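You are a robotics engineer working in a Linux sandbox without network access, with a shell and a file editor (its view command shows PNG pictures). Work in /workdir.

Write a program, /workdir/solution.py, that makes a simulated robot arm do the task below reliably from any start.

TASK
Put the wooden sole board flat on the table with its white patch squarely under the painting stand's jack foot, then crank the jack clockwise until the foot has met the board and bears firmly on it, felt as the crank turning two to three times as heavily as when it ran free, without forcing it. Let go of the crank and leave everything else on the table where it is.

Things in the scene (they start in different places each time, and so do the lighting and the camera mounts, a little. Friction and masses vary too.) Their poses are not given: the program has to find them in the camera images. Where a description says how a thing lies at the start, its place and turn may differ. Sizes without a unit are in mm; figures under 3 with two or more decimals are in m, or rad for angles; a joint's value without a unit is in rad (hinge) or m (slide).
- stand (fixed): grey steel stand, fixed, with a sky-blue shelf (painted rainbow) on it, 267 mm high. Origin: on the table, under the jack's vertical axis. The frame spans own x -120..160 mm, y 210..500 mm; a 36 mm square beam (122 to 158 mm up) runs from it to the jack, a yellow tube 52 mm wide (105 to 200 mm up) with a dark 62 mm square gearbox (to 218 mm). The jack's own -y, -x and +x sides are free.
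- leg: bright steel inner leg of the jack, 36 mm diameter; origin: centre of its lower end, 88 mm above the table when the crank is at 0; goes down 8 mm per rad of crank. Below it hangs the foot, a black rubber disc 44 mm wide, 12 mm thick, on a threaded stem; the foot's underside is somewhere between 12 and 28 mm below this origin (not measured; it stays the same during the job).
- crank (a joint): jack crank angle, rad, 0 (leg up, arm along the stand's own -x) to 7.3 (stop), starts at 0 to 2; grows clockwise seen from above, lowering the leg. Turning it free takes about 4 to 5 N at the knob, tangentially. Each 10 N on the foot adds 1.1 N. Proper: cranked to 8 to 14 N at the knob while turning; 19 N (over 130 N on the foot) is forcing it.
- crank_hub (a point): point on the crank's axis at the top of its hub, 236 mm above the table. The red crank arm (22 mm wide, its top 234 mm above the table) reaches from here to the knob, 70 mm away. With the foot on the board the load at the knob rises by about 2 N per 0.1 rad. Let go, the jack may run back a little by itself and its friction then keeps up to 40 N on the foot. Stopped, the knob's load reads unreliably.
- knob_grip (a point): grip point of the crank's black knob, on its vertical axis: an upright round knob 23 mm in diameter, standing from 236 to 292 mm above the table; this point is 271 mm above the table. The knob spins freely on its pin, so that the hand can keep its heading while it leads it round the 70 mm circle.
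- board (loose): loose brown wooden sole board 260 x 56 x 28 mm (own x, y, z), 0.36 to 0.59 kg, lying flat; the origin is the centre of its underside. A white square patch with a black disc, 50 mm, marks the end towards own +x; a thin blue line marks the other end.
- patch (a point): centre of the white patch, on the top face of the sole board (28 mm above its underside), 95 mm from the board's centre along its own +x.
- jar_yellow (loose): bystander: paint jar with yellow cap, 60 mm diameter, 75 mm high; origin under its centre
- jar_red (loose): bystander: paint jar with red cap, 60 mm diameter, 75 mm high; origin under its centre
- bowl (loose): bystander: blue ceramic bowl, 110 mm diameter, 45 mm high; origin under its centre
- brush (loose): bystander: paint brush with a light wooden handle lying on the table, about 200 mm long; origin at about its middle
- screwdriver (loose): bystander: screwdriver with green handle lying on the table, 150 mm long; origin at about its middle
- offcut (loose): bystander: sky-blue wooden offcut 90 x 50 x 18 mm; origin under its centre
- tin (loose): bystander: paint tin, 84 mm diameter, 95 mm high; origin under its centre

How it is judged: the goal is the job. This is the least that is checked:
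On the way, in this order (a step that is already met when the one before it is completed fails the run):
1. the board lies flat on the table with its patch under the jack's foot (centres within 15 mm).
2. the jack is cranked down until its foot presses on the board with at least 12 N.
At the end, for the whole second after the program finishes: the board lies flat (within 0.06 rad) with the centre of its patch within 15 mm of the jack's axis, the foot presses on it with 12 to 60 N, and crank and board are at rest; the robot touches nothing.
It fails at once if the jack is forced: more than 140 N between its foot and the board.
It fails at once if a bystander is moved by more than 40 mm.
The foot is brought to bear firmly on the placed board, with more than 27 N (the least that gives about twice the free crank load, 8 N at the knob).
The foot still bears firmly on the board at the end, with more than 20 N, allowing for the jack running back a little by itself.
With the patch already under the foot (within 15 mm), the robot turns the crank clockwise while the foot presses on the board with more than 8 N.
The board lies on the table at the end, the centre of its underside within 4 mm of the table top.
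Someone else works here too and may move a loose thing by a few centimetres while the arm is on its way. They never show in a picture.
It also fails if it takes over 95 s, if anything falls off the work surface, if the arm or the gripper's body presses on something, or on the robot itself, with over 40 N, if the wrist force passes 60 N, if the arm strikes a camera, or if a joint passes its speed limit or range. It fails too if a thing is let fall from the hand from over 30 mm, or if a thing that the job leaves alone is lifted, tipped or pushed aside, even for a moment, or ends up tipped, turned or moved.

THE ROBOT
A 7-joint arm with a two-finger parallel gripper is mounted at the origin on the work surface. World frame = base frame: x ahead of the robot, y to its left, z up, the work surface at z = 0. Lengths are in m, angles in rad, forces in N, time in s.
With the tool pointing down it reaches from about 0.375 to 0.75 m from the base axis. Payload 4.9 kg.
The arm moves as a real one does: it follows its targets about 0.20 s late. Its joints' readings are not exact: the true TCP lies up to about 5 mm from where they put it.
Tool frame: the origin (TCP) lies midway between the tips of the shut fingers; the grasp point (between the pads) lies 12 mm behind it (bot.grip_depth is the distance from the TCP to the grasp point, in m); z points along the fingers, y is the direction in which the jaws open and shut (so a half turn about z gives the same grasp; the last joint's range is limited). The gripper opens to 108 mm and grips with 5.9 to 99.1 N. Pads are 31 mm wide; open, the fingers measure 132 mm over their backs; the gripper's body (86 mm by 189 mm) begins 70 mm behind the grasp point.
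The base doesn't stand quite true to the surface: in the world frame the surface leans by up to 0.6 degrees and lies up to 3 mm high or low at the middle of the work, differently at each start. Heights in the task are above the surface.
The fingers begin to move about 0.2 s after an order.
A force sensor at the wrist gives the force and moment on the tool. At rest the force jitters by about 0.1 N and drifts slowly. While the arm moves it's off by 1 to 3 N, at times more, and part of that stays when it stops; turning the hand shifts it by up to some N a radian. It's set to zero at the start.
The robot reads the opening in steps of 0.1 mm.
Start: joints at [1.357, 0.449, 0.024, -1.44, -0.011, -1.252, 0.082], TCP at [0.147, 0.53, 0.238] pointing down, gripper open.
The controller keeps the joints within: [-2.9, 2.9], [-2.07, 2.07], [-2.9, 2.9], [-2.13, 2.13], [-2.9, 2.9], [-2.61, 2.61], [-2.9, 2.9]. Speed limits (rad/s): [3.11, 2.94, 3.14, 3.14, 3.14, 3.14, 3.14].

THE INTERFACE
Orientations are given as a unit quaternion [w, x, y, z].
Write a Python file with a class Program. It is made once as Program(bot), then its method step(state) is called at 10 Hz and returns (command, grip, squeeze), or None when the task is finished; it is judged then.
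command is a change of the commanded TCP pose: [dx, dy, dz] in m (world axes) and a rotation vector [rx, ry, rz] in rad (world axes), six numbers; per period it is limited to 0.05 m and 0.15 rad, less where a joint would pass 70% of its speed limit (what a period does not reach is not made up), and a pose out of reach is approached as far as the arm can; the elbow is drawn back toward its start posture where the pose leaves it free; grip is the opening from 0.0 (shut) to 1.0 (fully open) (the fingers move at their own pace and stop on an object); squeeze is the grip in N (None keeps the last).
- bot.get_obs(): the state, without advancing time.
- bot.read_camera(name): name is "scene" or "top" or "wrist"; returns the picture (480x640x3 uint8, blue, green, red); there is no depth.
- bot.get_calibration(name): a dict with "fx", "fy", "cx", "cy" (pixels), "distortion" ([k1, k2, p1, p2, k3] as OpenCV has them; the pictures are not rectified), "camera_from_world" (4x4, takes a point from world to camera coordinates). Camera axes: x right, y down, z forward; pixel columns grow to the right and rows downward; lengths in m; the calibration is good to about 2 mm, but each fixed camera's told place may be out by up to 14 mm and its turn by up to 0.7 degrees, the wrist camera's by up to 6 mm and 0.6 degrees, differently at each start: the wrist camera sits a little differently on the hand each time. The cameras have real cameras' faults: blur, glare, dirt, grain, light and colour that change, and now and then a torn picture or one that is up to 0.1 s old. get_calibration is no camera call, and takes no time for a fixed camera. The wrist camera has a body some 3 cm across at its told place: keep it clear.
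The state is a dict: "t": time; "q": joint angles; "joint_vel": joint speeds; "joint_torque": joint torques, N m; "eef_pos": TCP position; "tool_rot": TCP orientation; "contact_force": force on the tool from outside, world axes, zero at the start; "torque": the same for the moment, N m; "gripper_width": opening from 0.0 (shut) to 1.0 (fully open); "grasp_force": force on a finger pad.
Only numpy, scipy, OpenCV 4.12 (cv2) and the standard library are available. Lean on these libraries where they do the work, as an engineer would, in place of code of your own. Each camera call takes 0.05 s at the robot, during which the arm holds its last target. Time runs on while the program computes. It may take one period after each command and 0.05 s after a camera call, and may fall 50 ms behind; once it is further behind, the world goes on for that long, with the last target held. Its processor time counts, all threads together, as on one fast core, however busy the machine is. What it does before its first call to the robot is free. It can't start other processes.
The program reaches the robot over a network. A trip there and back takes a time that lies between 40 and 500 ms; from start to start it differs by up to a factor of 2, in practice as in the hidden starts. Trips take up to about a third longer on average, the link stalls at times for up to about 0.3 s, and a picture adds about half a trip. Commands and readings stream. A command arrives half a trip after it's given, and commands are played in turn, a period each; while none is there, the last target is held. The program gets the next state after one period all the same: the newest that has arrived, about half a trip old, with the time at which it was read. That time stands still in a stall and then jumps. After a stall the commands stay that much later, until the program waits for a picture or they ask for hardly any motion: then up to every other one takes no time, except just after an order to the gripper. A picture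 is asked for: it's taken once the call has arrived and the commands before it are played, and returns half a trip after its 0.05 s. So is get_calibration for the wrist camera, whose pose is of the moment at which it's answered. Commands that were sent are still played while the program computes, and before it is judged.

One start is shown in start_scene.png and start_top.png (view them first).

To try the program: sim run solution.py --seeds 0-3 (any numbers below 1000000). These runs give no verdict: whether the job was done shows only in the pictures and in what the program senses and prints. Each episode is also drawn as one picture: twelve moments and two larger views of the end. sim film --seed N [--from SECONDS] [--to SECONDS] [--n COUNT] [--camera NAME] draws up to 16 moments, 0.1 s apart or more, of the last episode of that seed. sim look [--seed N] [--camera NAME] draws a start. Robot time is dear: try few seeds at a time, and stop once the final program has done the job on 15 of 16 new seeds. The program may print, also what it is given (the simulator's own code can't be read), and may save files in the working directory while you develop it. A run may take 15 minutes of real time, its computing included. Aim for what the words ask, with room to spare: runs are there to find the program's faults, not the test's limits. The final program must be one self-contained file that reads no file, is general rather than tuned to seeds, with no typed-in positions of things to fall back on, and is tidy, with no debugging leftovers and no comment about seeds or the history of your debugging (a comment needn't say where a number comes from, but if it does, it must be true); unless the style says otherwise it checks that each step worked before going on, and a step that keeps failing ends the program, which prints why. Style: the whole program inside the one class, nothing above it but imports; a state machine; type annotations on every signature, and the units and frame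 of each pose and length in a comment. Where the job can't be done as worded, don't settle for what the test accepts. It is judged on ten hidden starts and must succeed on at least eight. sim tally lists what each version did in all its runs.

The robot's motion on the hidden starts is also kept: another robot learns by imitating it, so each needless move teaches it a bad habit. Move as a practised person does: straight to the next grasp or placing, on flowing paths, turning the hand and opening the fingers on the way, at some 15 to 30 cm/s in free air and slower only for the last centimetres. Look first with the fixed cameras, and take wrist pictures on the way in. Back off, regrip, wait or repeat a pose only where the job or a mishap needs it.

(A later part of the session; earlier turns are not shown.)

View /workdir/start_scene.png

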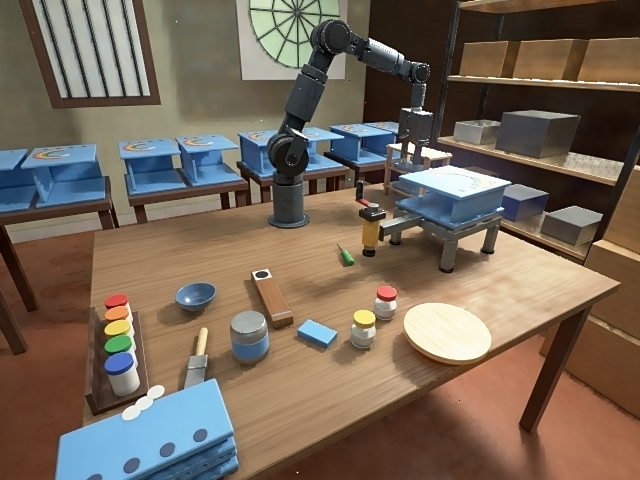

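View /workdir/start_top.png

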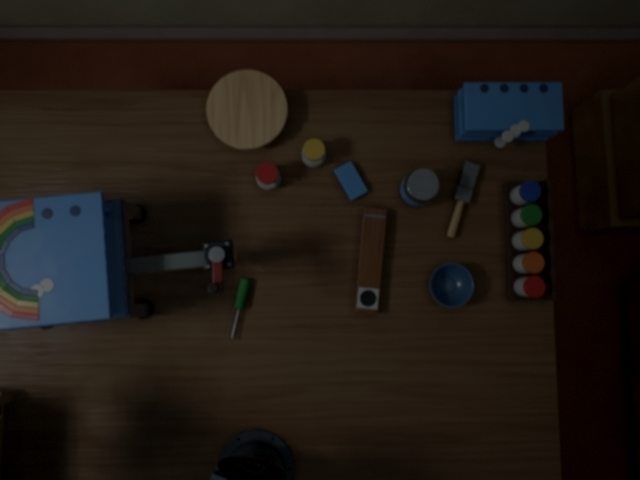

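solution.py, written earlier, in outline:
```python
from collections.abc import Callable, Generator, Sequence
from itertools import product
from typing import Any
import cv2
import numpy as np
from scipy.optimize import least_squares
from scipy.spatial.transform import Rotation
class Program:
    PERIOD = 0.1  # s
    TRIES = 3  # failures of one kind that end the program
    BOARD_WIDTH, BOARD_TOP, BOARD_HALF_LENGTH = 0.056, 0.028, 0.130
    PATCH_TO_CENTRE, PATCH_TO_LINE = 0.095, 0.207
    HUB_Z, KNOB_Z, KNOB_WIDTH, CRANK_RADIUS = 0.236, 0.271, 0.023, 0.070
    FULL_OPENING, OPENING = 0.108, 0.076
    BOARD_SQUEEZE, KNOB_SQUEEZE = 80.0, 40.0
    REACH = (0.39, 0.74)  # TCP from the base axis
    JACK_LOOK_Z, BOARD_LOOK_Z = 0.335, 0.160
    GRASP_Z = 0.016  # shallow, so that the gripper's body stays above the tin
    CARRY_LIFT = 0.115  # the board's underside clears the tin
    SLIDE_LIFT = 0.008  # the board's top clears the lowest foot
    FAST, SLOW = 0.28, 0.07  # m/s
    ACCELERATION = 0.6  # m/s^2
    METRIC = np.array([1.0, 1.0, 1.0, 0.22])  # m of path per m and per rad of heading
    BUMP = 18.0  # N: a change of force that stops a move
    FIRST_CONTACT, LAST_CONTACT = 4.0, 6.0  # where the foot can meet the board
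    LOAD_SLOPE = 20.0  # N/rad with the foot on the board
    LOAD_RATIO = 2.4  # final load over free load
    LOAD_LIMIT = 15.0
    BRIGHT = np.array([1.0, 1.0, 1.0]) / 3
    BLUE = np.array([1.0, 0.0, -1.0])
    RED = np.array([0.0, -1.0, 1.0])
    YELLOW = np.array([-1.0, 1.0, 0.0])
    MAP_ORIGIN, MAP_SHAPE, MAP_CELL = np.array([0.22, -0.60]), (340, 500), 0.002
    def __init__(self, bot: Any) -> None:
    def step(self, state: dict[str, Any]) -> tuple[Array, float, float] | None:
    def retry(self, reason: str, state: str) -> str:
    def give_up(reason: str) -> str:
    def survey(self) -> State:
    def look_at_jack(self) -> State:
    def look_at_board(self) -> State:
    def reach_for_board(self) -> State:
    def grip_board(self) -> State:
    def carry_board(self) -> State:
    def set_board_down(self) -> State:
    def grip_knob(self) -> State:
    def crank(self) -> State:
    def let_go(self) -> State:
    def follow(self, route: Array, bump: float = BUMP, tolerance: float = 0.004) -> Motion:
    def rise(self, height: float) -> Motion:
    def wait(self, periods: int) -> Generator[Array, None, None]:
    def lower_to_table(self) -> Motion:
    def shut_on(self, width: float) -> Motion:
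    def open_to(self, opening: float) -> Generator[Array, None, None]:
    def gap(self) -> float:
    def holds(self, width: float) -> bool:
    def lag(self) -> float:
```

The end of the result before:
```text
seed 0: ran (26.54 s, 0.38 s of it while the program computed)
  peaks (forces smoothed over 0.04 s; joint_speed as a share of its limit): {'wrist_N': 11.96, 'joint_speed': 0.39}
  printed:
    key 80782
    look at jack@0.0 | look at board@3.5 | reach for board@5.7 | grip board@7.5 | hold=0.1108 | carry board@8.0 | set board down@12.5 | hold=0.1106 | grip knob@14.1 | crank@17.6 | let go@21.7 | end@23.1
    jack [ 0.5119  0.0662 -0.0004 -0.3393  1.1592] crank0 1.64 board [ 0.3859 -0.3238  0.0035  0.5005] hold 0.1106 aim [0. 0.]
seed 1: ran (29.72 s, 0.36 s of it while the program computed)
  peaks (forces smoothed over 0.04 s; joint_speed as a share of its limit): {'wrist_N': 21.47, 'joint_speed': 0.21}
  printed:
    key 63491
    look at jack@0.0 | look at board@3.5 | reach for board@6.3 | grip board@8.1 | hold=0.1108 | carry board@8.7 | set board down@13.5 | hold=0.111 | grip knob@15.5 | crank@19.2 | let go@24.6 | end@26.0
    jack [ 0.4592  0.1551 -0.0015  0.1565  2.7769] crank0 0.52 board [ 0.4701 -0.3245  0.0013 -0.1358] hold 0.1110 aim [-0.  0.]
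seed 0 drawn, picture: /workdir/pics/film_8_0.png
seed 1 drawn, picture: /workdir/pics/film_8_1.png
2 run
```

```bash
cd /workdir; cat > show.py <<'E'
import pickle,sys,numpy as np
from solution import Program as P
np.set_printoptions(precision=1,suppress=True,linewidth=170)
D=pickle.load(open(f'd/run_{sys.argv[1]}.pkl','rb'));j=D['jack']
for n,st,c,op in D['log']:
    if n not in sys.argv[2].split(','): continue
    o=P.unit(st['eef_pos'][:2]-j[:2]);F=st['contact_force']-(D['rest'] if n in('crank','let go') else 0)
    a=(j[3]+np.pi-np.arctan2(o[1],o[0]))%(2*np.pi)
    print(n[:7],'%.2f'%st['t'],'z %.1f'%(st['eef_pos'][2]*1e3),'err',(c[:3]-st['eef_pos'])*1e3,'F',F,'a %.2f r %.1f load %.1f rad %.1f'%(a,1e3*np.linalg.norm(st['eef_pos'][:2]-j[:2]),F[1]*o[0]-F[0]*o[1],F[:2]@o),'gap %.1f %.0f'%(st['gripper_width']*108,st['grasp_force']))
E
python3 show.py 80782 "grip board,set board down,crank,let go"; python3 show.py 63491 "carry board,set board down,crank,let go"
```

View /workdir/pics/film_8_0.png

View /workdir/pics/film_8_1.png

```text
grip bo 7.45 z 22.6 err [ 0.  -0.2 -3. ] F [ 0.4 -0.1 -0.7] a 4.46 r 338.3 load 0.4 rad 0.1 gap 76.0 0
grip bo 7.54 z 20.9 err [-0.  -0.2 -1.3] F [ 0.7  0.2 -0.3] a 4.46 r 338.3 load 0.7 rad -0.3 gap 76.0 0
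grip bo 7.65 z 20.2 err [-0.1 -0.1 -0.6] F [ 0.6 -0.1 -0.2] a 4.46 r 338.4 load 0.6 rad 0.1 gap 76.0 0
grip bo 7.75 z 19.6 err [-0.  -0.2 -0.1] F [ 0.5  0.1 -0.2] a 4.46 r 338.3 load 0.5 rad -0.1 gap 74.5 0
grip bo 7.85 z 19.3 err [ 0.1 -0.2  0.3] F [ 0.7  0.  -0.1] a 4.46 r 338.2 load 0.7 rad -0.1 gap 63.8 0
set boa 12.48 z 27.7 err [ 0.1  0.7 -0.9] F [-0.1 -1.  -5.5] a 4.54 r 111.5 load 0.0 rad 1.0 gap 55.8 80
set boa 12.58 z 27.7 err [ 0.   0.  -1.8] F [-0.  -1.1 -5.6] a 4.54 r 110.8 load 0.2 rad 1.1 gap 55.8 80
set boa 12.68 z 27.6 err [-0.   0.  -2.5] F [-0.1 -1.4 -5.6] a 4.54 r 110.8 load 0.1 rad 1.4 gap 55.8 80
set boa 12.78 z 27.3 err [-0.1  0.1 -2.9] F [-0.1 -1.2 -5.6] a 4.54 r 110.8 load 0.1 rad 1.1 gap 55.8 80
set boa 12.88 z 26.5 err [-0.1  0.  -3. ] F [-0.2 -1.3 -5.5] a 4.54 r 110.8 load -0.0 rad 1.3 gap 55.8 80
set boa 12.98 z 25.7 err [-0. -0. -3.] F [-0.1 -1.7 -5.4] a 4.54 r 110.8 load 0.2 rad 1.7 gap 55.8 80
set boa 13.08 z 24.9 err [-0.  -0.1 -3. ] F [ 0.2 -1.4 -5.2] a 4.54 r 110.7 load 0.4 rad 1.3 gap 55.8 80
set boa 13.18 z 24.2 err [-0.  -0.1 -3. ] F [-0.3 -1.3 -5.3] a 4.54 r 110.6 load -0.0 rad 1.3 gap 55.8 80
set boa 13.28 z 23.4 err [-0.1 -0.1 -3.1] F [-0.4 -1.6 -5.9] a 4.54 r 110.6 load -0.2 rad 1.6 gap 55.8 80
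set boa 13.38 z 22.6 err [-0.1 -0.1 -3. ] F [-0.5 -1.5 -5.6] a 4.54 r 110.6 load -0.2 rad 1.6 gap 55.8 80
set boa 13.48 z 21.8 err [-0.1 -0.1 -3.1] F [-1.2 -1.5 -4. ] a 4.54 r 110.6 load -0.9 rad 1.7 gap 55.8 80
set boa 13.57 z 21.2 err [-0.1 -0.1 -0.5] F [-1.4 -2.2 -2. ] a 4.54 r 110.7 load -1.0 rad 2.4 gap 55.8 80
set boa 13.68 z 20.5 err [-0.2  0.   0.2] F [-1.8 -2.8  1. ] a 4.54 r 110.8 load -1.3 rad 3.0 gap 55.8 80
set boa 13.78 z 20.4 err [-0.2  0.   0.3] F [-3.5 -1.9  7. ] a 4.54 r 110.8 load -3.1 rad 2.4 gap 55.8 80
set boa 13.88 z 20.5 err [-0.2 -0.   0.2] F [-1.9 -2.8  0.4] a 4.54 r 110.7 load -1.4 rad 3.0 gap 55.8 80
set boa 13.98 z 20.7 err [-0.2 -0.  -0. ] F [-0.5 -1.4  0.1] a 4.54 r 110.7 load -0.3 rad 1.5 gap 56.9 0
crank 17.62 z 259.1 err [ 2.1 -1.1  0. ] F [-1.7 -0.8 -1.6] a 1.64 r 70.0 load 1.2 rad -1.4 gap 23.2 40
crank 17.73 z 259.0 err [ 5.9 -3.  -0.1] F [-2.1 -0.8 -1.7] a 1.64 r 70.0 load 1.6 rad -1.5 gap 23.2 40
crank 17.82 z 259.1 err [11.1 -6.4 -0.2] F [-3.8 -0.7 -1.4] a 1.64 r 70.0 load 3.2 rad -2.2 gap 23.2 40
crank 17.92 z 259.1 err [ 17.4 -11.4  -0.5] F [-4.1  0.3 -4.9] a 1.65 r 70.0 load 3.9 rad -1.3 gap 23.2 40
crank 18.03 z 259.2 err [ 21.7 -17.1  -0.8] F [-4.7  0.7 -6.3] a 1.69 r 70.0 load 4.5 rad -1.5 gap 23.2 40
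crank 18.13 z 259.1 err [ 23.  -22.4  -1.1] F [-5.3  1.1 -5.2] a 1.76 r 69.9 load 5.1 rad -1.7 gap 23.2 40
crank 18.23 z 259.1 err [ 22.3 -27.4  -1.1] F [-5.4  0.7 -2.7] a 1.86 r 69.8 load 4.7 rad -2.6 gap 23.2 40
crank 18.33 z 259.0 err [ 18.5 -30.5  -0.9] F [-4.6  1.6  1.7] a 1.99 r 69.7 load 4.5 rad -2.0 gap 23.2 40
crank 18.38 z 258.9 err [ 18.  -37.2  -0.7] F [-4.5  2.3  3.3] a 2.05 r 69.6 load 4.8 rad -1.7 gap 23.2 40
crank 18.52 z 258.9 err [ 10.1 -35.5  -0.4] F [-5.4  2.   5.1] a 2.26 r 69.5 load 4.5 rad -3.6 gap 23.2 40
crank 18.62 z 258.8 err [  5.1 -36.8  -0.1] F [-6.1  3.7  4.4] a 2.39 r 69.3 load 5.8 rad -4.2 gap 23.2 40
crank 18.73 z 258.8 err [ -0.1 -37.4   0.1] F [-5.8  3.2  4.2] a 2.53 r 69.3 load 4.7 rad -4.7 gap 23.2 40
crank 18.83 z 258.8 err [ -5.5 -36.4   0.2] F [-5.8  4.7  2.4] a 2.68 r 69.2 load 5.4 rad -5.2 gap 23.2 40
crank 18.92 z 258.7 err [-10.7 -37.3   0.6] F [-6.7  4.4  5.1] a 2.80 r 69.2 load 4.5 rad -6.7 gap 23.2 40
crank 19.03 z 258.6 err [-15.8 -34.3   0.8] F [-5.4  5.3  3.2] a 2.96 r 69.1 load 4.4 rad -6.1 gap 23.2 40
crank 19.12 z 258.6 err [-19.5 -31.7   0.9] F [-4.5  5.1  1. ] a 3.08 r 69.1 load 3.7 rad -5.7 gap 23.2 40
crank 19.23 z 258.6 err [-20.8 -26.    0.7] F [-2.8  6.  -2.1] a 3.23 r 69.1 load 4.2 rad -5.1 gap 23.2 40
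crank 19.33 z 258.6 err [-19.9 -20.3   0.4] F [-1.1  4.8 -6.1] a 3.37 r 69.1 load 3.4 rad -3.5 gap 23.2 40
crank 19.43 z 258.6 err [-17.5 -15.1   0. ] F [ 0.3  5.1 -8. ] a 3.49 r 69.1 load 4.1 rad -3.0 gap 23.2 40
crank 19.53 z 258.6 err [-14.4 -10.4  -0.4] F [ 0.8  4.5 -8.6] a 3.61 r 69.2 load 3.7 rad -2.8 gap 23.2 40
crank 19.62 z 258.6 err [-12.6  -7.9  -0.8] F [ 1.4  4.3 -9.7] a 3.70 r 69.2 load 3.8 rad -2.5 gap 23.2 40
crank 19.73 z 258.5 err [-11.1  -6.1  -1.3] F [  1.5   3.3 -10. ] a 3.77 r 69.2 load 3.1 rad -1.9 gap 23.2 40
crank 19.82 z 258.5 err [-10.7  -5.2  -1.7] F [ 1.9  2.6 -8.6] a 3.82 r 69.3 load 3.0 rad -1.2 gap 23.2 40
crank 19.93 z 258.4 err [-10.4  -4.5  -1.9] F [ 2.3  2.6 -5. ] a 3.87 r 69.3 load 3.3 rad -1.1 gap 23.2 40
crank 20.02 z 258.3 err [-10.7  -4.2  -1.8] F [ 2.5  2.6 -1.5] a 3.91 r 69.4 load 3.4 rad -1.2 gap 23.2 40
crank 20.13 z 258.2 err [-10.7  -3.7  -1.6] F [2.7 2.5 3.4] a 3.95 r 69.4 load 3.5 rad -1.2 gap 23.2 40
crank 20.23 z 258.1 err [-11.   -3.3  -1.1] F [2.1 2.6 7.2] a 3.99 r 69.5 load 2.9 rad -1.6 gap 23.2 40
crank 20.33 z 258.1 err [-11.1  -2.8  -0.7] F [2.7 2.6 7.9] a 4.03 r 69.5 load 3.4 rad -1.5 gap 23.2 40
crank 20.43 z 258.1 err [-11.2  -2.4  -0.3] F [2.9 2.6 7.1] a 4.07 r 69.5 load 3.6 rad -1.6 gap 23.2 40
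crank 20.53 z 258.1 err [-11.2  -2.   -0.1] F [3.1 2.1 5.1] a 4.11 r 69.6 load 3.5 rad -1.3 gap 23.2 40
crank 20.63 z 258.1 err [-11.1  -1.6   0.1] F [3.3 1.5 3.2] a 4.16 r 69.6 load 3.6 rad -0.8 gap 23.2 40
crank 20.73 z 258.1 err [-11.1  -1.2   0.2] F [3.2 1.6 2.7] a 4.20 r 69.6 load 3.4 rad -1.0 gap 23.2 40
crank 20.82 z 258.1 err [-11.2  -0.8   0.3] F [4.1 1.5 1.6] a 4.24 r 69.6 load 4.3 rad -0.9 gap 23.2 40
crank 20.92 z 258.1 err [-11.6  -0.4   0.2] F [ 5.1  2.1 -0.7] a 4.27 r 69.7 load 5.3 rad -1.6 gap 23.2 40
crank 21.02 z 258.2 err [-8.9 -0.   0.1] F [ 6.8  2.6 -2.1] a 4.31 r 69.7 load 6.9 rad -2.1 gap 23.2 40
crank 21.13 z 258.2 err [-6.1  0.1  0. ] F [ 8.4  2.5 -3.7] a 4.35 r 69.7 load 8.5 rad -2.3 gap 23.2 40
crank 21.23 z 258.2 err [-3.8  0.2  0. ] F [ 9.8  1.9 -5.4] a 4.38 r 69.8 load 9.7 rad -2.0 gap 23.2 40
crank 21.33 z 258.2 err [-2.4  0.1  0. ] F [10.   1.8 -6. ] a 4.40 r 69.8 load 9.9 rad -2.1 gap 23.2 40
crank 21.43 z 258.2 err [-2.   0.1  0. ] F [10.2  2.2 -5.1] a 4.41 r 69.8 load 10.1 rad -2.5 gap 23.2 40
crank 21.52 z 258.2 err [-1.9  0.2  0. ] F [10.2  2.6 -4.8] a 4.41 r 69.8 load 10.1 rad -3.0 gap 23.2 40
crank 21.63 z 258.2 err [-1.8  0.2  0. ] F [10.4  2.6 -4.9] a 4.41 r 69.8 load 10.3 rad -3.0 gap 23.2 40
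let go 21.73 z 258.2 err [-1.8  0.1  0. ] F [10.4  2.3 -4.8] a 4.41 r 69.8 load 10.3 rad -2.7 gap 23.2 40
let go 21.82 z 258.2 err [-1.7  0.1  0. ] F [10.6  0.9 -4.7] a 4.41 r 69.7 load 10.5 rad -1.4 gap 23.2 40
let go 21.93 z 258.2 err [-1.7  0.1  0. ] F [10.5  0.6 -4.5] a 4.41 r 69.8 load 10.4 rad -1.0 gap 23.2 40
let go 22.02 z 258.2 err [-1.7  0.1  0. ] F [10.5  0.5 -4.6] a 4.41 r 69.8 load 10.4 rad -0.9 gap 23.2 40
let go 22.13 z 257.9 err [0.9 0.5 2.9] F [-0.7 -0.4 -0.3] a 4.45 r 70.3 load -0.7 rad 0.4 gap 33.5 0
let go 22.15 z 257.9 err [ 1.   0.5 10.2] F [-0.6 -0.3 -0.4] a 4.45 r 70.3 load -0.6 rad 0.4 gap 35.5 0
let go 22.15 z 257.9 err [ 1.   0.5 22.4] F [-0.6 -0.3 -0.4] a 4.45 r 70.3 load -0.6 rad 0.4 gap 35.5 0
let go 22.43 z 258.1 err [ 0.8  0.  38.1] F [-0.1  0.   0. ] a 4.45 r 69.8 load -0.1 rad -0.0 gap 72.1 0
let go 22.52 z 258.3 err [ 0.5 -0.1 50.1] F [-0.2  0.2 -0.1] a 4.44 r 69.7 load -0.3 rad -0.2 gap 75.3 0
let go 22.63 z 261.0 err [ 0.2 -0.1 54.7] F [-0.7 -0.6 -0.5] a 4.44 r 69.6 load -0.7 rad 0.7 gap 75.9 0
let go 22.73 z 267.1 err [ 0.2 -0.1 51.1] F [-0.6 -0.3  0. ] a 4.44 r 69.6 load -0.6 rad 0.4 gap 76.0 0
let go 22.83 z 277.7 err [-0.  -0.2 40.5] F [ 0.2  0.2 -0.9] a 4.44 r 69.6 load 0.1 rad -0.2 gap 76.0 0
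let go 22.93 z 290.9 err [-0.4 -0.2 27.3] F [-1.   0.9  0.4] a 4.43 r 69.5 load -1.0 rad -0.8 gap 76.0 0
let go 23.03 z 303.0 err [-0.7 -0.2 15.2] F [-0.8 -0.3  0.6] a 4.43 r 69.5 load -0.7 rad 0.3 gap 76.0 0
carry b 8.68 z 17.5 err [-0.  -0.1  2.8] F [-0.5  0.2 -1.5] a 4.63 r 508.7 load -0.4 rad -0.3 gap 55.8 80
carry b 9.07 z 17.5 err [ 0.1 -0.2 11.5] F [-0.8  0.2 -3.1] a 4.63 r 508.7 load -0.7 rad -0.4 gap 55.8 80
carry b 9.15 z 17.5 err [ 0.1 -0.1 26. ] F [-0.7  0.2 -3.3] a 4.63 r 508.7 load -0.7 rad -0.4 gap 55.8 80
carry b 9.28 z 18.9 err [ 0.1 -0.1 45.1] F [-0.6  0.4 -4.3] a 4.63 r 508.7 load -0.5 rad -0.6 gap 55.8 80
carry b 9.38 z 23.6 err [ 0.9 -0.7 63.9] F [-1.2 -0.3 -4.9] a 4.63 r 508.0 load -1.3 rad -0.0 gap 55.8 80
carry b 9.46 z 32.0 err [ 1.1  1.9 73.9] F [-0.8  0.8 -5.2] a 4.63 r 508.2 load -0.6 rad -1.0 gap 55.8 80
carry b 9.57 z 50.5 err [ 1.6  9.  68.4] F [-0.4  1.4 -3.4] a 4.63 r 508.6 load -0.1 rad -1.4 gap 55.8 80
carry b 9.68 z 70.6 err [ 2.8 20.1 56.8] F [-0.1 -0.1 -4. ] a 4.63 r 509.0 load -0.1 rad 0.0 gap 55.8 80
carry b 9.78 z 91.7 err [ 4.8 35.3 40.1] F [-0.5 -0.7 -2.2] a 4.63 r 508.3 load -0.7 rad 0.5 gap 55.8 80
carry b 9.88 z 106.7 err [ 8.1 54.7 25.6] F [-0.7 -0.8 -2.3] a 4.63 r 505.7 load -0.9 rad 0.6 gap 55.8 80
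carry b 9.97 z 118.8 err [11.3 74.1 13.5] F [-1.4 -0.5 -3.3] a 4.62 r 498.7 load -1.5 rad 0.1 gap 55.8 80
carry b 10.07 z 126.6 err [13.2 89.2  5.7] F [ 0.  -1.  -2.6] a 4.61 r 487.5 load -0.2 rad 1.0 gap 55.8 80
carry b 10.18 z 130.2 err [15.2 98.3  2.1] F [-0.7 -0.1 -2.7] a 4.60 r 470.6 load -0.7 rad -0.1 gap 55.8 80
carry b 10.27 z 131.5 err [ 16.2 104.8   0.8] F [ 0.2 -1.2 -2.3] a 4.58 r 451.6 load -0.2 rad 1.2 gap 55.8 80
carry b 10.38 z 132.2 err [ 16.  104.4   0.1] F [-0.2 -0.4 -3.3] a 4.55 r 426.6 load -0.3 rad 0.3 gap 55.8 80
carry b 10.48 z 132.6 err [ 15.6 102.6  -0.3] F [ 0.5 -0.4 -3.3] a 4.51 r 400.7 load 0.3 rad 0.6 gap 55.8 80
carry b 10.57 z 132.7 err [ 16.  105.   -0.4] F [-0.4  0.3 -4.4] a 4.48 r 378.9 load -0.3 rad -0.5 gap 55.8 80
carry b 10.68 z 132.7 err [ 16.1 105.   -0.4] F [-1.3 -0.5 -3.5] a 4.44 r 355.7 load -1.3 rad -0.1 gap 55.8 80
carry b 10.76 z 132.8 err [ 16.9 109.8  -0.5] F [-1.1  0.9 -4.5] a 4.40 r 336.8 load -0.6 rad -1.3 gap 55.8 80
carry b 10.88 z 132.8 err [ 16.5 105.5  -0.5] F [-1.1 -0.  -3.2] a 4.35 r 311.3 load -1.0 rad -0.5 gap 55.8 80
carry b 10.97 z 132.8 err [ 16.5 105.4  -0.5] F [ 0.5 -0.1 -2.5] a 4.29 r 290.3 load 0.4 rad 0.3 gap 55.8 80
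carry b 11.07 z 132.9 err [ 17.1 107.7  -0.6] F [-1.9  0.3 -2.9] a 4.22 r 272.0 load -1.4 rad -1.4 gap 55.8 80
carry b 11.16 z 133.5 err [ 16.9 107.3  -1.2] F [-0.5 -0.1 -3.9] a 4.15 r 255.2 load -0.5 rad -0.3 gap 55.8 80
carry b 11.27 z 133.6 err [15.3 97.1 -3.1] F [-0.2  0.2 -3.4] a 4.06 r 237.2 load 0.0 rad -0.2 gap 55.8 80
carry b 11.38 z 133.5 err [12.9 81.2 -9.3] F [-0.3  0.8 -3. ] a 3.94 r 221.6 load 0.4 rad -0.7 gap 55.8 80
carry b 11.47 z 133.4 err [ 10.6  66.  -19.5] F [ 0.3  0.4 -4.3] a 3.84 r 211.2 load 0.4 rad 0.0 gap 55.8 80
carry b 11.57 z 132.4 err [  7.5  45.6 -34.1] F [-0.9  1.  -3.2] a 3.72 r 202.7 load 0.5 rad -1.2 gap 55.8 80
carry b 11.68 z 129.2 err [  5.   27.9 -50.5] F [-0.7  0.7 -3.5] a 3.63 r 198.3 load 0.4 rad -0.9 gap 55.8 80
carry b 11.78 z 121.3 err [  2.8  14.2 -62.3] F [-0.   1.2 -2.9] a 3.56 r 196.3 load 1.2 rad -0.3 gap 55.8 80
carry b 11.88 z 109.6 err [  0.5   6.5 -67. ] F [-0.7  1.5 -1.8] a 3.52 r 196.6 load 1.3 rad -1.1 gap 55.8 80
carry b 11.97 z 94.8 err [ -3.6   3.5 -62.6] F [-0.1 -0.9 -2.6] a 3.50 r 196.6 load -0.9 rad 0.1 gap 55.8 80
carry b 12.07 z 76.2 err [-10.9   3.2 -49.5] F [ 0.3  1.  -4.7] a 3.50 r 196.2 load 1.0 rad 0.1 gap 55.8 80
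carry b 12.18 z 58.1 err [-20.2   4.3 -32.8] F [-0.7  0.7 -3.9] a 3.49 r 195.6 load 0.6 rad -0.8 gap 55.8 80
carry b 12.28 z 43.2 err [-27.1   5.7 -17.9] F [-0.1  0.7 -4.7] a 3.49 r 193.8 load 0.7 rad -0.2 gap 55.8 80
carry b 12.38 z 33.4 err [-31.5   7.   -8. ] F [-0.4 -0.4 -4.6] a 3.50 r 189.5 load -0.5 rad -0.3 gap 55.8 80
carry b 12.47 z 28.0 err [-33.4   7.3  -2.6] F [-0.6  0.2 -4.3] a 3.49 r 182.5 load 0.1 rad -0.7 gap 55.8 80
carry b 12.57 z 26.4 err [-34.    6.9  -1. ] F [-0.5  0.6 -3.3] a 3.49 r 174.2 load 0.5 rad -0.6 gap 55.8 80
carry b 12.68 z 26.3 err [-34.6   6.7  -1. ] F [-0.5  0.6 -2.6] a 3.49 r 165.9 load 0.5 rad -0.6 gap 55.8 80
carry b 12.78 z 26.2 err [-34.8   6.5  -0.8] F [-0.8 -0.  -3.2] a 3.49 r 157.2 load -0.2 rad -0.8 gap 55.8 80
carry b 12.88 z 26.0 err [-34.    6.4  -0.7] F [-0.3  0.1 -3.8] a 3.49 r 148.3 load 0.0 rad -0.3 gap 55.8 80
carry b 12.97 z 25.9 err [-28.2   5.3  -0.6] F [-0.2  0.2 -2.9] a 3.49 r 139.5 load 0.2 rad -0.2 gap 55.8 80
carry b 13.07 z 25.8 err [-19.4   3.6  -0.5] F [-0.7  0.7 -3.6] a 3.49 r 130.6 load 0.6 rad -0.8 gap 55.8 80
carry b 13.18 z 25.8 err [-11.1   2.   -0.5] F [-1.1  1.  -3.2] a 3.49 r 122.1 load 0.7 rad -1.2 gap 55.8 80
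carry b 13.28 z 26.0 err [-4.9  0.7 -0.7] F [-0.6  0.8 -3.5] a 3.49 r 115.8 load 0.7 rad -0.8 gap 55.8 80
carry b 13.38 z 26.0 err [-2.1 -0.  -0.7] F [-0.7  0.5 -3.4] a 3.49 r 112.9 load 0.4 rad -0.8 gap 55.8 80
set boa 13.47 z 25.8 err [-1.1 -0.  -1.3] F [-0.5  0.2 -3.3] a 3.49 r 111.9 load 0.1 rad -0.6 gap 55.8 80
set boa 13.57 z 25.5 err [-0.5  0.1 -1.8] F [-0.5  0.2 -3.5] a 3.49 r 111.3 load 0.1 rad -0.6 gap 55.8 80
set boa 13.68 z 25.4 err [-0.3  0.1 -2.5] F [-0.5  0.2 -3.5] a 3.49 r 111.1 load 0.1 rad -0.5 gap 55.8 80
set boa 13.78 z 25.4 err [-0.3  0.1 -3.2] F [-0.3  0.4 -3.7] a 3.49 r 111.1 load 0.3 rad -0.4 gap 55.8 80
set boa 13.88 z 25.2 err [-0.4 -0.  -3.9] F [-0.3  0.4 -3.6] a 3.49 r 111.2 load 0.3 rad -0.4 gap 55.8 80
set boa 13.98 z 24.8 err [-0.5 -0.1 -4.3] F [-0.5  0.5 -3.4] a 3.49 r 111.3 load 0.4 rad -0.6 gap 55.8 80
set boa 14.07 z 23.8 err [-0.4 -0.1 -4.1] F [-0.5  0.5 -3.5] a 3.49 r 111.2 load 0.4 rad -0.6 gap 55.8 80
set boa 14.16 z 22.9 err [-0.2 -0.1 -4. ] F [-0.5  0.5 -3.3] a 3.49 r 111.0 load 0.4 rad -0.6 gap 55.8 80
set boa 14.28 z 21.7 err [-0.1 -0.  -3.6] F [-0.8  0.4 -3.4] a 3.49 r 110.9 load 0.2 rad -0.8 gap 55.8 80
set boa 14.38 z 20.8 err [-0.1 -0.  -3.5] F [-0.9  0.2 -3.6] a 3.49 r 110.9 load 0.0 rad -0.9 gap 55.8 80
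set boa 14.47 z 20.1 err [-0.1 -0.  -3.6] F [-0.9  0.5 -3.8] a 3.49 r 110.9 load 0.3 rad -1.0 gap 55.8 80
set boa 14.57 z 19.3 err [-0.  -0.1 -3.6] F [-0.7  0.6 -3.7] a 3.49 r 110.8 load 0.4 rad -0.8 gap 55.8 80
set boa 14.68 z 18.4 err [-0.  -0.1 -3.5] F [-0.6  0.4 -3.5] a 3.49 r 110.8 load 0.3 rad -0.7 gap 55.8 80
set boa 14.78 z 17.7 err [-0.  -0.  -3.6] F [-0.4  0.3 -3.7] a 3.49 r 110.9 load 0.3 rad -0.5 gap 55.8 80
set boa 14.88 z 17.0 err [-0.   0.  -0.5] F [-3.   0.1  8.5] a 3.49 r 110.9 load -0.5 rad -2.9 gap 55.8 80
set boa 14.97 z 17.0 err [-0.1  0.  -0.5] F [-4.7  0.1 13.1] a 3.49 r 110.9 load -0.8 rad -4.6 gap 55.8 80
set boa 15.07 z 17.0 err [-0.1  0.  -0.5] F [-6.6 -0.2 20.7] a 3.49 r 110.9 load -1.5 rad -6.4 gap 55.8 80
set boa 15.17 z 17.0 err [-0.1  0.  -0.5] F [-6.6 -0.3 20.7] a 3.49 r 110.9 load -1.5 rad -6.5 gap 55.8 80
set boa 15.28 z 17.0 err [-0.1  0.  -0.5] F [-5.1  0.1 14.9] a 3.49 r 110.9 load -0.9 rad -5.0 gap 55.8 80
set boa 15.38 z 16.9 err [-0.2  0.  -0.4] F [-0.5 -0.1 -0.2] a 3.49 r 111.1 load -0.2 rad -0.4 gap 63.0 0
crank 19.18 z 258.3 err [ 0.8  2.1 -0.3] F [-0.6 -0.8  0.5] a 0.52 r 70.0 load 1.0 rad 0.3 gap 22.9 40
crank 19.27 z 258.3 err [ 2.5  6.  -0.2] F [-1.1 -1.6  0.5] a 0.52 r 70.0 load 1.9 rad 0.4 gap 22.9 40
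crank 19.38 z 258.3 err [ 5.5 11.5 -0.2] F [-1.6 -2.5  0.3] a 0.52 r 70.0 load 2.9 rad 0.6 gap 22.9 40
crank 19.48 z 258.4 err [10.1 18.  -0.3] F [-2.2 -3.7 -0.6] a 0.53 r 70.0 load 4.3 rad 0.7 gap 22.9 40
crank 19.57 z 258.4 err [15.8 23.4 -0.4] F [-3.1 -3.1 -1.4] a 0.56 r 70.0 load 4.0 rad 1.7 gap 22.9 40
crank 19.68 z 258.4 err [21.3 25.6 -0.4] F [-5.  -3.5 -1.2] a 0.62 r 70.0 load 5.3 rad 2.9 gap 22.9 40
crank 19.78 z 258.4 err [25.9 24.4 -0.5] F [-3.1 -4.2 -1.9] a 0.72 r 69.9 load 5.2 rad 0.3 gap 22.9 40
crank 19.87 z 258.3 err [30.8 22.7 -0.6] F [-3.8 -3.1 -2.3] a 0.82 r 69.9 load 4.8 rad 1.0 gap 22.9 40
crank 19.98 z 258.3 err [33.3 18.  -0.6] F [-4.8 -2.5 -0.9] a 0.97 r 69.9 load 5.2 rad 1.4 gap 22.9 40
crank 20.08 z 258.3 err [34.9 12.6 -0.6] F [-4.1 -3.  -0.7] a 1.12 r 69.9 load 5.1 rad -0.1 gap 22.9 40
crank 20.18 z 258.2 err [37.2  8.  -0.5] F [-3.8 -2.9  0.6] a 1.25 r 69.9 load 4.7 rad -0.8 gap 22.9 40
crank 20.27 z 258.1 err [38.1  2.7 -0.5] F [-3.8 -2.2  0.4] a 1.38 r 69.9 load 4.3 rad -0.7 gap 22.9 40
crank 20.38 z 258.1 err [37.4 -2.9 -0.4] F [-3.7 -2.5  0.9] a 1.53 r 69.9 load 4.1 rad -1.7 gap 22.9 40
crank 20.48 z 258.1 err [37.5 -8.1 -0.3] F [-4.3 -1.9  0.1] a 1.66 r 69.9 load 4.4 rad -1.6 gap 22.9 40
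crank 20.58 z 258.0 err [ 35.3 -13.3  -0.3] F [-5.  -1.5  0.1] a 1.81 r 69.8 load 4.9 rad -1.9 gap 22.9 40
crank 20.67 z 258.0 err [ 34.8 -18.6  -0.2] F [-5.2  0.  -0.2] a 1.93 r 69.8 load 5.1 rad -1.0 gap 22.9 40
crank 20.77 z 258.0 err [ 31.2 -23.   -0.3] F [-4.6  1.5 -1.4] a 2.08 r 69.8 load 4.9 rad -0.1 gap 22.9 40
crank 20.88 z 257.9 err [ 27.7 -27.2  -0.4] F [-4.9  1.5 -2.7] a 2.22 r 69.8 load 5.1 rad -1.0 gap 22.9 40
crank 20.98 z 257.9 err [ 23.7 -30.8  -0.6] F [-3.3  3.6 -3.3] a 2.36 r 69.8 load 4.8 rad 1.0 gap 22.9 40
crank 21.07 z 257.9 err [ 19.2 -33.8  -0.7] F [-2.8  4.1 -4. ] a 2.50 r 69.8 load 4.8 rad 1.0 gap 22.9 40
crank 21.18 z 257.9 err [ 14.3 -36.1  -0.9] F [-1.5  4.8 -5. ] a 2.64 r 69.8 load 4.7 rad 1.7 gap 22.9 40
crank 21.28 z 257.8 err [  8.9 -37.2  -1.1] F [-0.6  5.3 -3.9] a 2.79 r 69.8 load 5.0 rad 2.1 gap 22.9 40
crank 21.38 z 257.8 err [  3.6 -38.1  -1.2] F [-0.5  4.7 -3.1] a 2.93 r 69.8 load 4.6 rad 1.3 gap 22.9 40
crank 21.48 z 257.8 err [ -1.1 -37.1  -1.4] F [-1.7  4.7 -4.6] a 3.06 r 69.9 load 5.0 rad -0.5 gap 22.9 40
crank 21.57 z 257.6 err [ -5.1 -33.2  -1. ] F [-1.8  4.4  4.7] a 3.20 r 70.0 load 4.6 rad -1.4 gap 22.9 40
crank 21.68 z 257.5 err [ -7.2 -26.7  -0.7] F [-0.2  4.7  5.6] a 3.35 r 70.0 load 4.7 rad -0.5 gap 22.9 40
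crank 21.77 z 257.5 err [ -7.8 -21.6  -0.4] F [-0.5  4.5  5.3] a 3.46 r 70.1 load 4.3 rad -1.3 gap 22.9 40
crank 21.88 z 257.6 err [ -7.4 -15.7  -0.2] F [-0.9  4.2  4.5] a 3.59 r 70.1 load 3.7 rad -2.1 gap 22.9 40
crank 21.97 z 257.6 err [ -7.1 -12.6  -0.1] F [-0.8  4.2  3.4] a 3.67 r 70.2 load 3.6 rad -2.3 gap 22.9 40
crank 22.08 z 257.6 err [ -6.6 -10.    0. ] F [1.  4.  2.5] a 3.74 r 70.2 load 4.0 rad -0.8 gap 22.9 40
crank 22.18 z 257.6 err [-6.9 -9.6  0.1] F [1.6 3.9 1.3] a 3.79 r 70.1 load 4.2 rad -0.4 gap 22.9 40
crank 22.25 z 257.7 err [-7.5 -9.8  0.1] F [3.1 3.  0.8] a 3.82 r 70.1 load 4.1 rad 1.2 gap 22.9 40
crank 22.38 z 257.7 err [-7.3 -8.8 -0.1] F [ 3.9  1.9 -1.4] a 3.87 r 70.1 load 3.7 rad 2.2 gap 22.9 40
crank 22.48 z 257.8 err [-7.2 -8.3 -0.3] F [ 5.   1.  -3.1] a 3.92 r 70.1 load 3.7 rad 3.5 gap 22.9 40
crank 22.58 z 257.8 err [-7.3 -8.  -0.4] F [ 5.5  1.4 -3.7] a 3.96 r 70.1 load 4.5 rad 3.5 gap 22.9 40
crank 22.68 z 257.8 err [-7.6 -7.9 -0.6] F [ 5.   1.  -3.5] a 4.00 r 70.1 load 4.0 rad 3.2 gap 22.9 40
crank 22.77 z 257.8 err [-7.8 -7.7 -0.8] F [ 5.4  0.8 -3.1] a 4.04 r 70.1 load 4.2 rad 3.4 gap 22.9 40
crank 22.88 z 257.8 err [-8.1 -7.5 -0.9] F [ 4.9  1.1 -2.5] a 4.08 r 70.2 load 4.2 rad 2.7 gap 22.9 40
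crank 22.98 z 257.8 err [-8.3 -7.3 -0.9] F [ 4.5  1.1 -1.2] a 4.11 r 70.2 load 4.0 rad 2.3 gap 22.9 40
crank 23.07 z 257.8 err [-8.7 -7.  -0.9] F [3.7 2.  0.3] a 4.15 r 70.2 load 4.1 rad 0.9 gap 22.9 40
crank 23.17 z 257.7 err [-9.2 -6.9 -0.8] F [3.7 1.7 1.9] a 4.19 r 70.2 load 4.0 rad 1.0 gap 22.9 40
crank 23.27 z 257.7 err [-9.5 -6.5 -0.5] F [3.1 2.6 3.7] a 4.23 r 70.3 load 4.0 rad -0.2 gap 22.9 40
crank 23.38 z 257.7 err [-9.5 -5.9 -0.2] F [2.7 3.  5.8] a 4.27 r 70.3 load 3.9 rad -1.0 gap 22.9 40
crank 23.48 z 257.7 err [-9.8 -5.4  0. ] F [2.6 3.  5. ] a 4.31 r 70.3 load 3.8 rad -1.2 gap 22.9 40
crank 23.57 z 257.7 err [-10.3  -5.1   0.1] F [3.2 3.7 3.9] a 4.35 r 70.4 load 4.6 rad -1.6 gap 22.9 40
crank 23.68 z 257.7 err [-10.5  -4.6   0.2] F [4.8 4.  2. ] a 4.39 r 70.3 load 6.1 rad -1.4 gap 22.9 40
crank 23.77 z 257.8 err [-11.1  -4.3   0.2] F [ 5.9  4.  -0. ] a 4.42 r 70.3 load 7.0 rad -1.1 gap 22.9 40
crank 23.88 z 257.9 err [-8.6 -3.1 -0. ] F [ 7.   5.2 -2.6] a 4.46 r 70.4 load 8.5 rad -2.0 gap 22.9 40
crank 23.98 z 257.9 err [-6.5 -2.2 -0.1] F [ 8.4  5.9 -3.9] a 4.49 r 70.4 load 10.0 rad -2.4 gap 22.9 40
crank 24.07 z 257.9 err [-4.1 -1.3 -0.1] F [ 9.1  5.1 -5.8] a 4.53 r 70.4 load 10.3 rad -1.8 gap 22.9 40
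crank 24.17 z 258.0 err [-2.6 -0.8 -0.1] F [ 9.7  5.2 -6.6] a 4.55 r 70.4 load 10.8 rad -2.0 gap 22.9 40
crank 24.28 z 258.0 err [-2.  -0.6 -0.1] F [10.4  4.9 -5.7] a 4.56 r 70.4 load 11.4 rad -1.6 gap 22.9 40
crank 24.38 z 258.0 err [-1.9 -0.6 -0.1] F [10.4  4.9 -5.3] a 4.56 r 70.4 load 11.4 rad -1.6 gap 22.9 40
crank 24.48 z 257.9 err [-1.8 -0.5 -0.1] F [10.5  4.7 -5.1] a 4.56 r 70.4 load 11.4 rad -1.4 gap 22.9 40
let go 24.57 z 258.0 err [-1.8 -0.6 -0.1] F [10.5  4.7 -5.1] a 4.56 r 70.3 load 11.4 rad -1.4 gap 22.9 40
let go 24.67 z 258.0 err [-1.8 -0.6 -0.1] F [10.6  4.8 -5. ] a 4.56 r 70.3 load 11.5 rad -1.4 gap 22.9 40
let go 24.78 z 258.0 err [-1.7 -0.5 -0.1] F [10.6  4.9 -5.1] a 4.56 r 70.3 load 11.6 rad -1.5 gap 22.9 40
let go 24.88 z 258.0 err [-1.7 -0.5 -0.1] F [10.6  4.7 -5.1] a 4.56 r 70.4 load 11.5 rad -1.4 gap 22.9 40
let go 24.98 z 257.7 err [0.8 0.2 0.2] F [-0.4 -0.6 -0.7] a 4.60 r 70.4 load -0.5 rad 0.5 gap 30.1 0
let go 25.07 z 257.7 err [1.2 0.3 2.8] F [ 0.2  0.1 -0.2] a 4.61 r 70.4 load 0.2 rad -0.0 gap 41.5 0
let go 25.18 z 257.8 err [1.2 0.5 9.9] F [ 0.4  0.3 -0. ] a 4.61 r 70.5 load 0.4 rad -0.2 gap 55.7 0
let go 25.27 z 257.8 err [ 1.1  0.5 22.1] F [ 0.1  0.3 -0.2] a 4.61 r 70.6 load 0.2 rad -0.2 gap 69.0 0
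let go 25.38 z 259.1 err [ 0.4  0.3 36.6] F [-0.1  0.4 -0.9] a 4.60 r 70.6 load 0.0 rad -0.4 gap 75.3 0
let go 25.48 z 262.8 err [ 0.3  0.2 45.1] F [ 0.1  0.2 -0.8] a 4.60 r 70.4 load 0.2 rad -0.2 gap 75.9 0
let go 25.57 z 270.0 err [ 0.2  0.1 45.3] F [ 0.1  0.3 -0.8] a 4.59 r 70.4 load 0.2 rad -0.3 gap 76.0 0
let go 25.66 z 280.7 err [-0.  -0.1 37.1] F [ 0.2  0.1 -0.7] a 4.59 r 70.3 load 0.2 rad -0.0 gap 76.0 0
let go 25.77 z 295.1 err [-0.5 -0.1 22.8] F [-0.4  0.6 -0.4] a 4.58 r 70.4 load -0.2 rad -0.7 gap 76.0 0
let go 25.87 z 306.1 err [-0.6 -0.1 11.7] F [0.2 0.5 0.4] a 4.58 r 70.4 load 0.3 rad -0.4 gap 76.0 0
```

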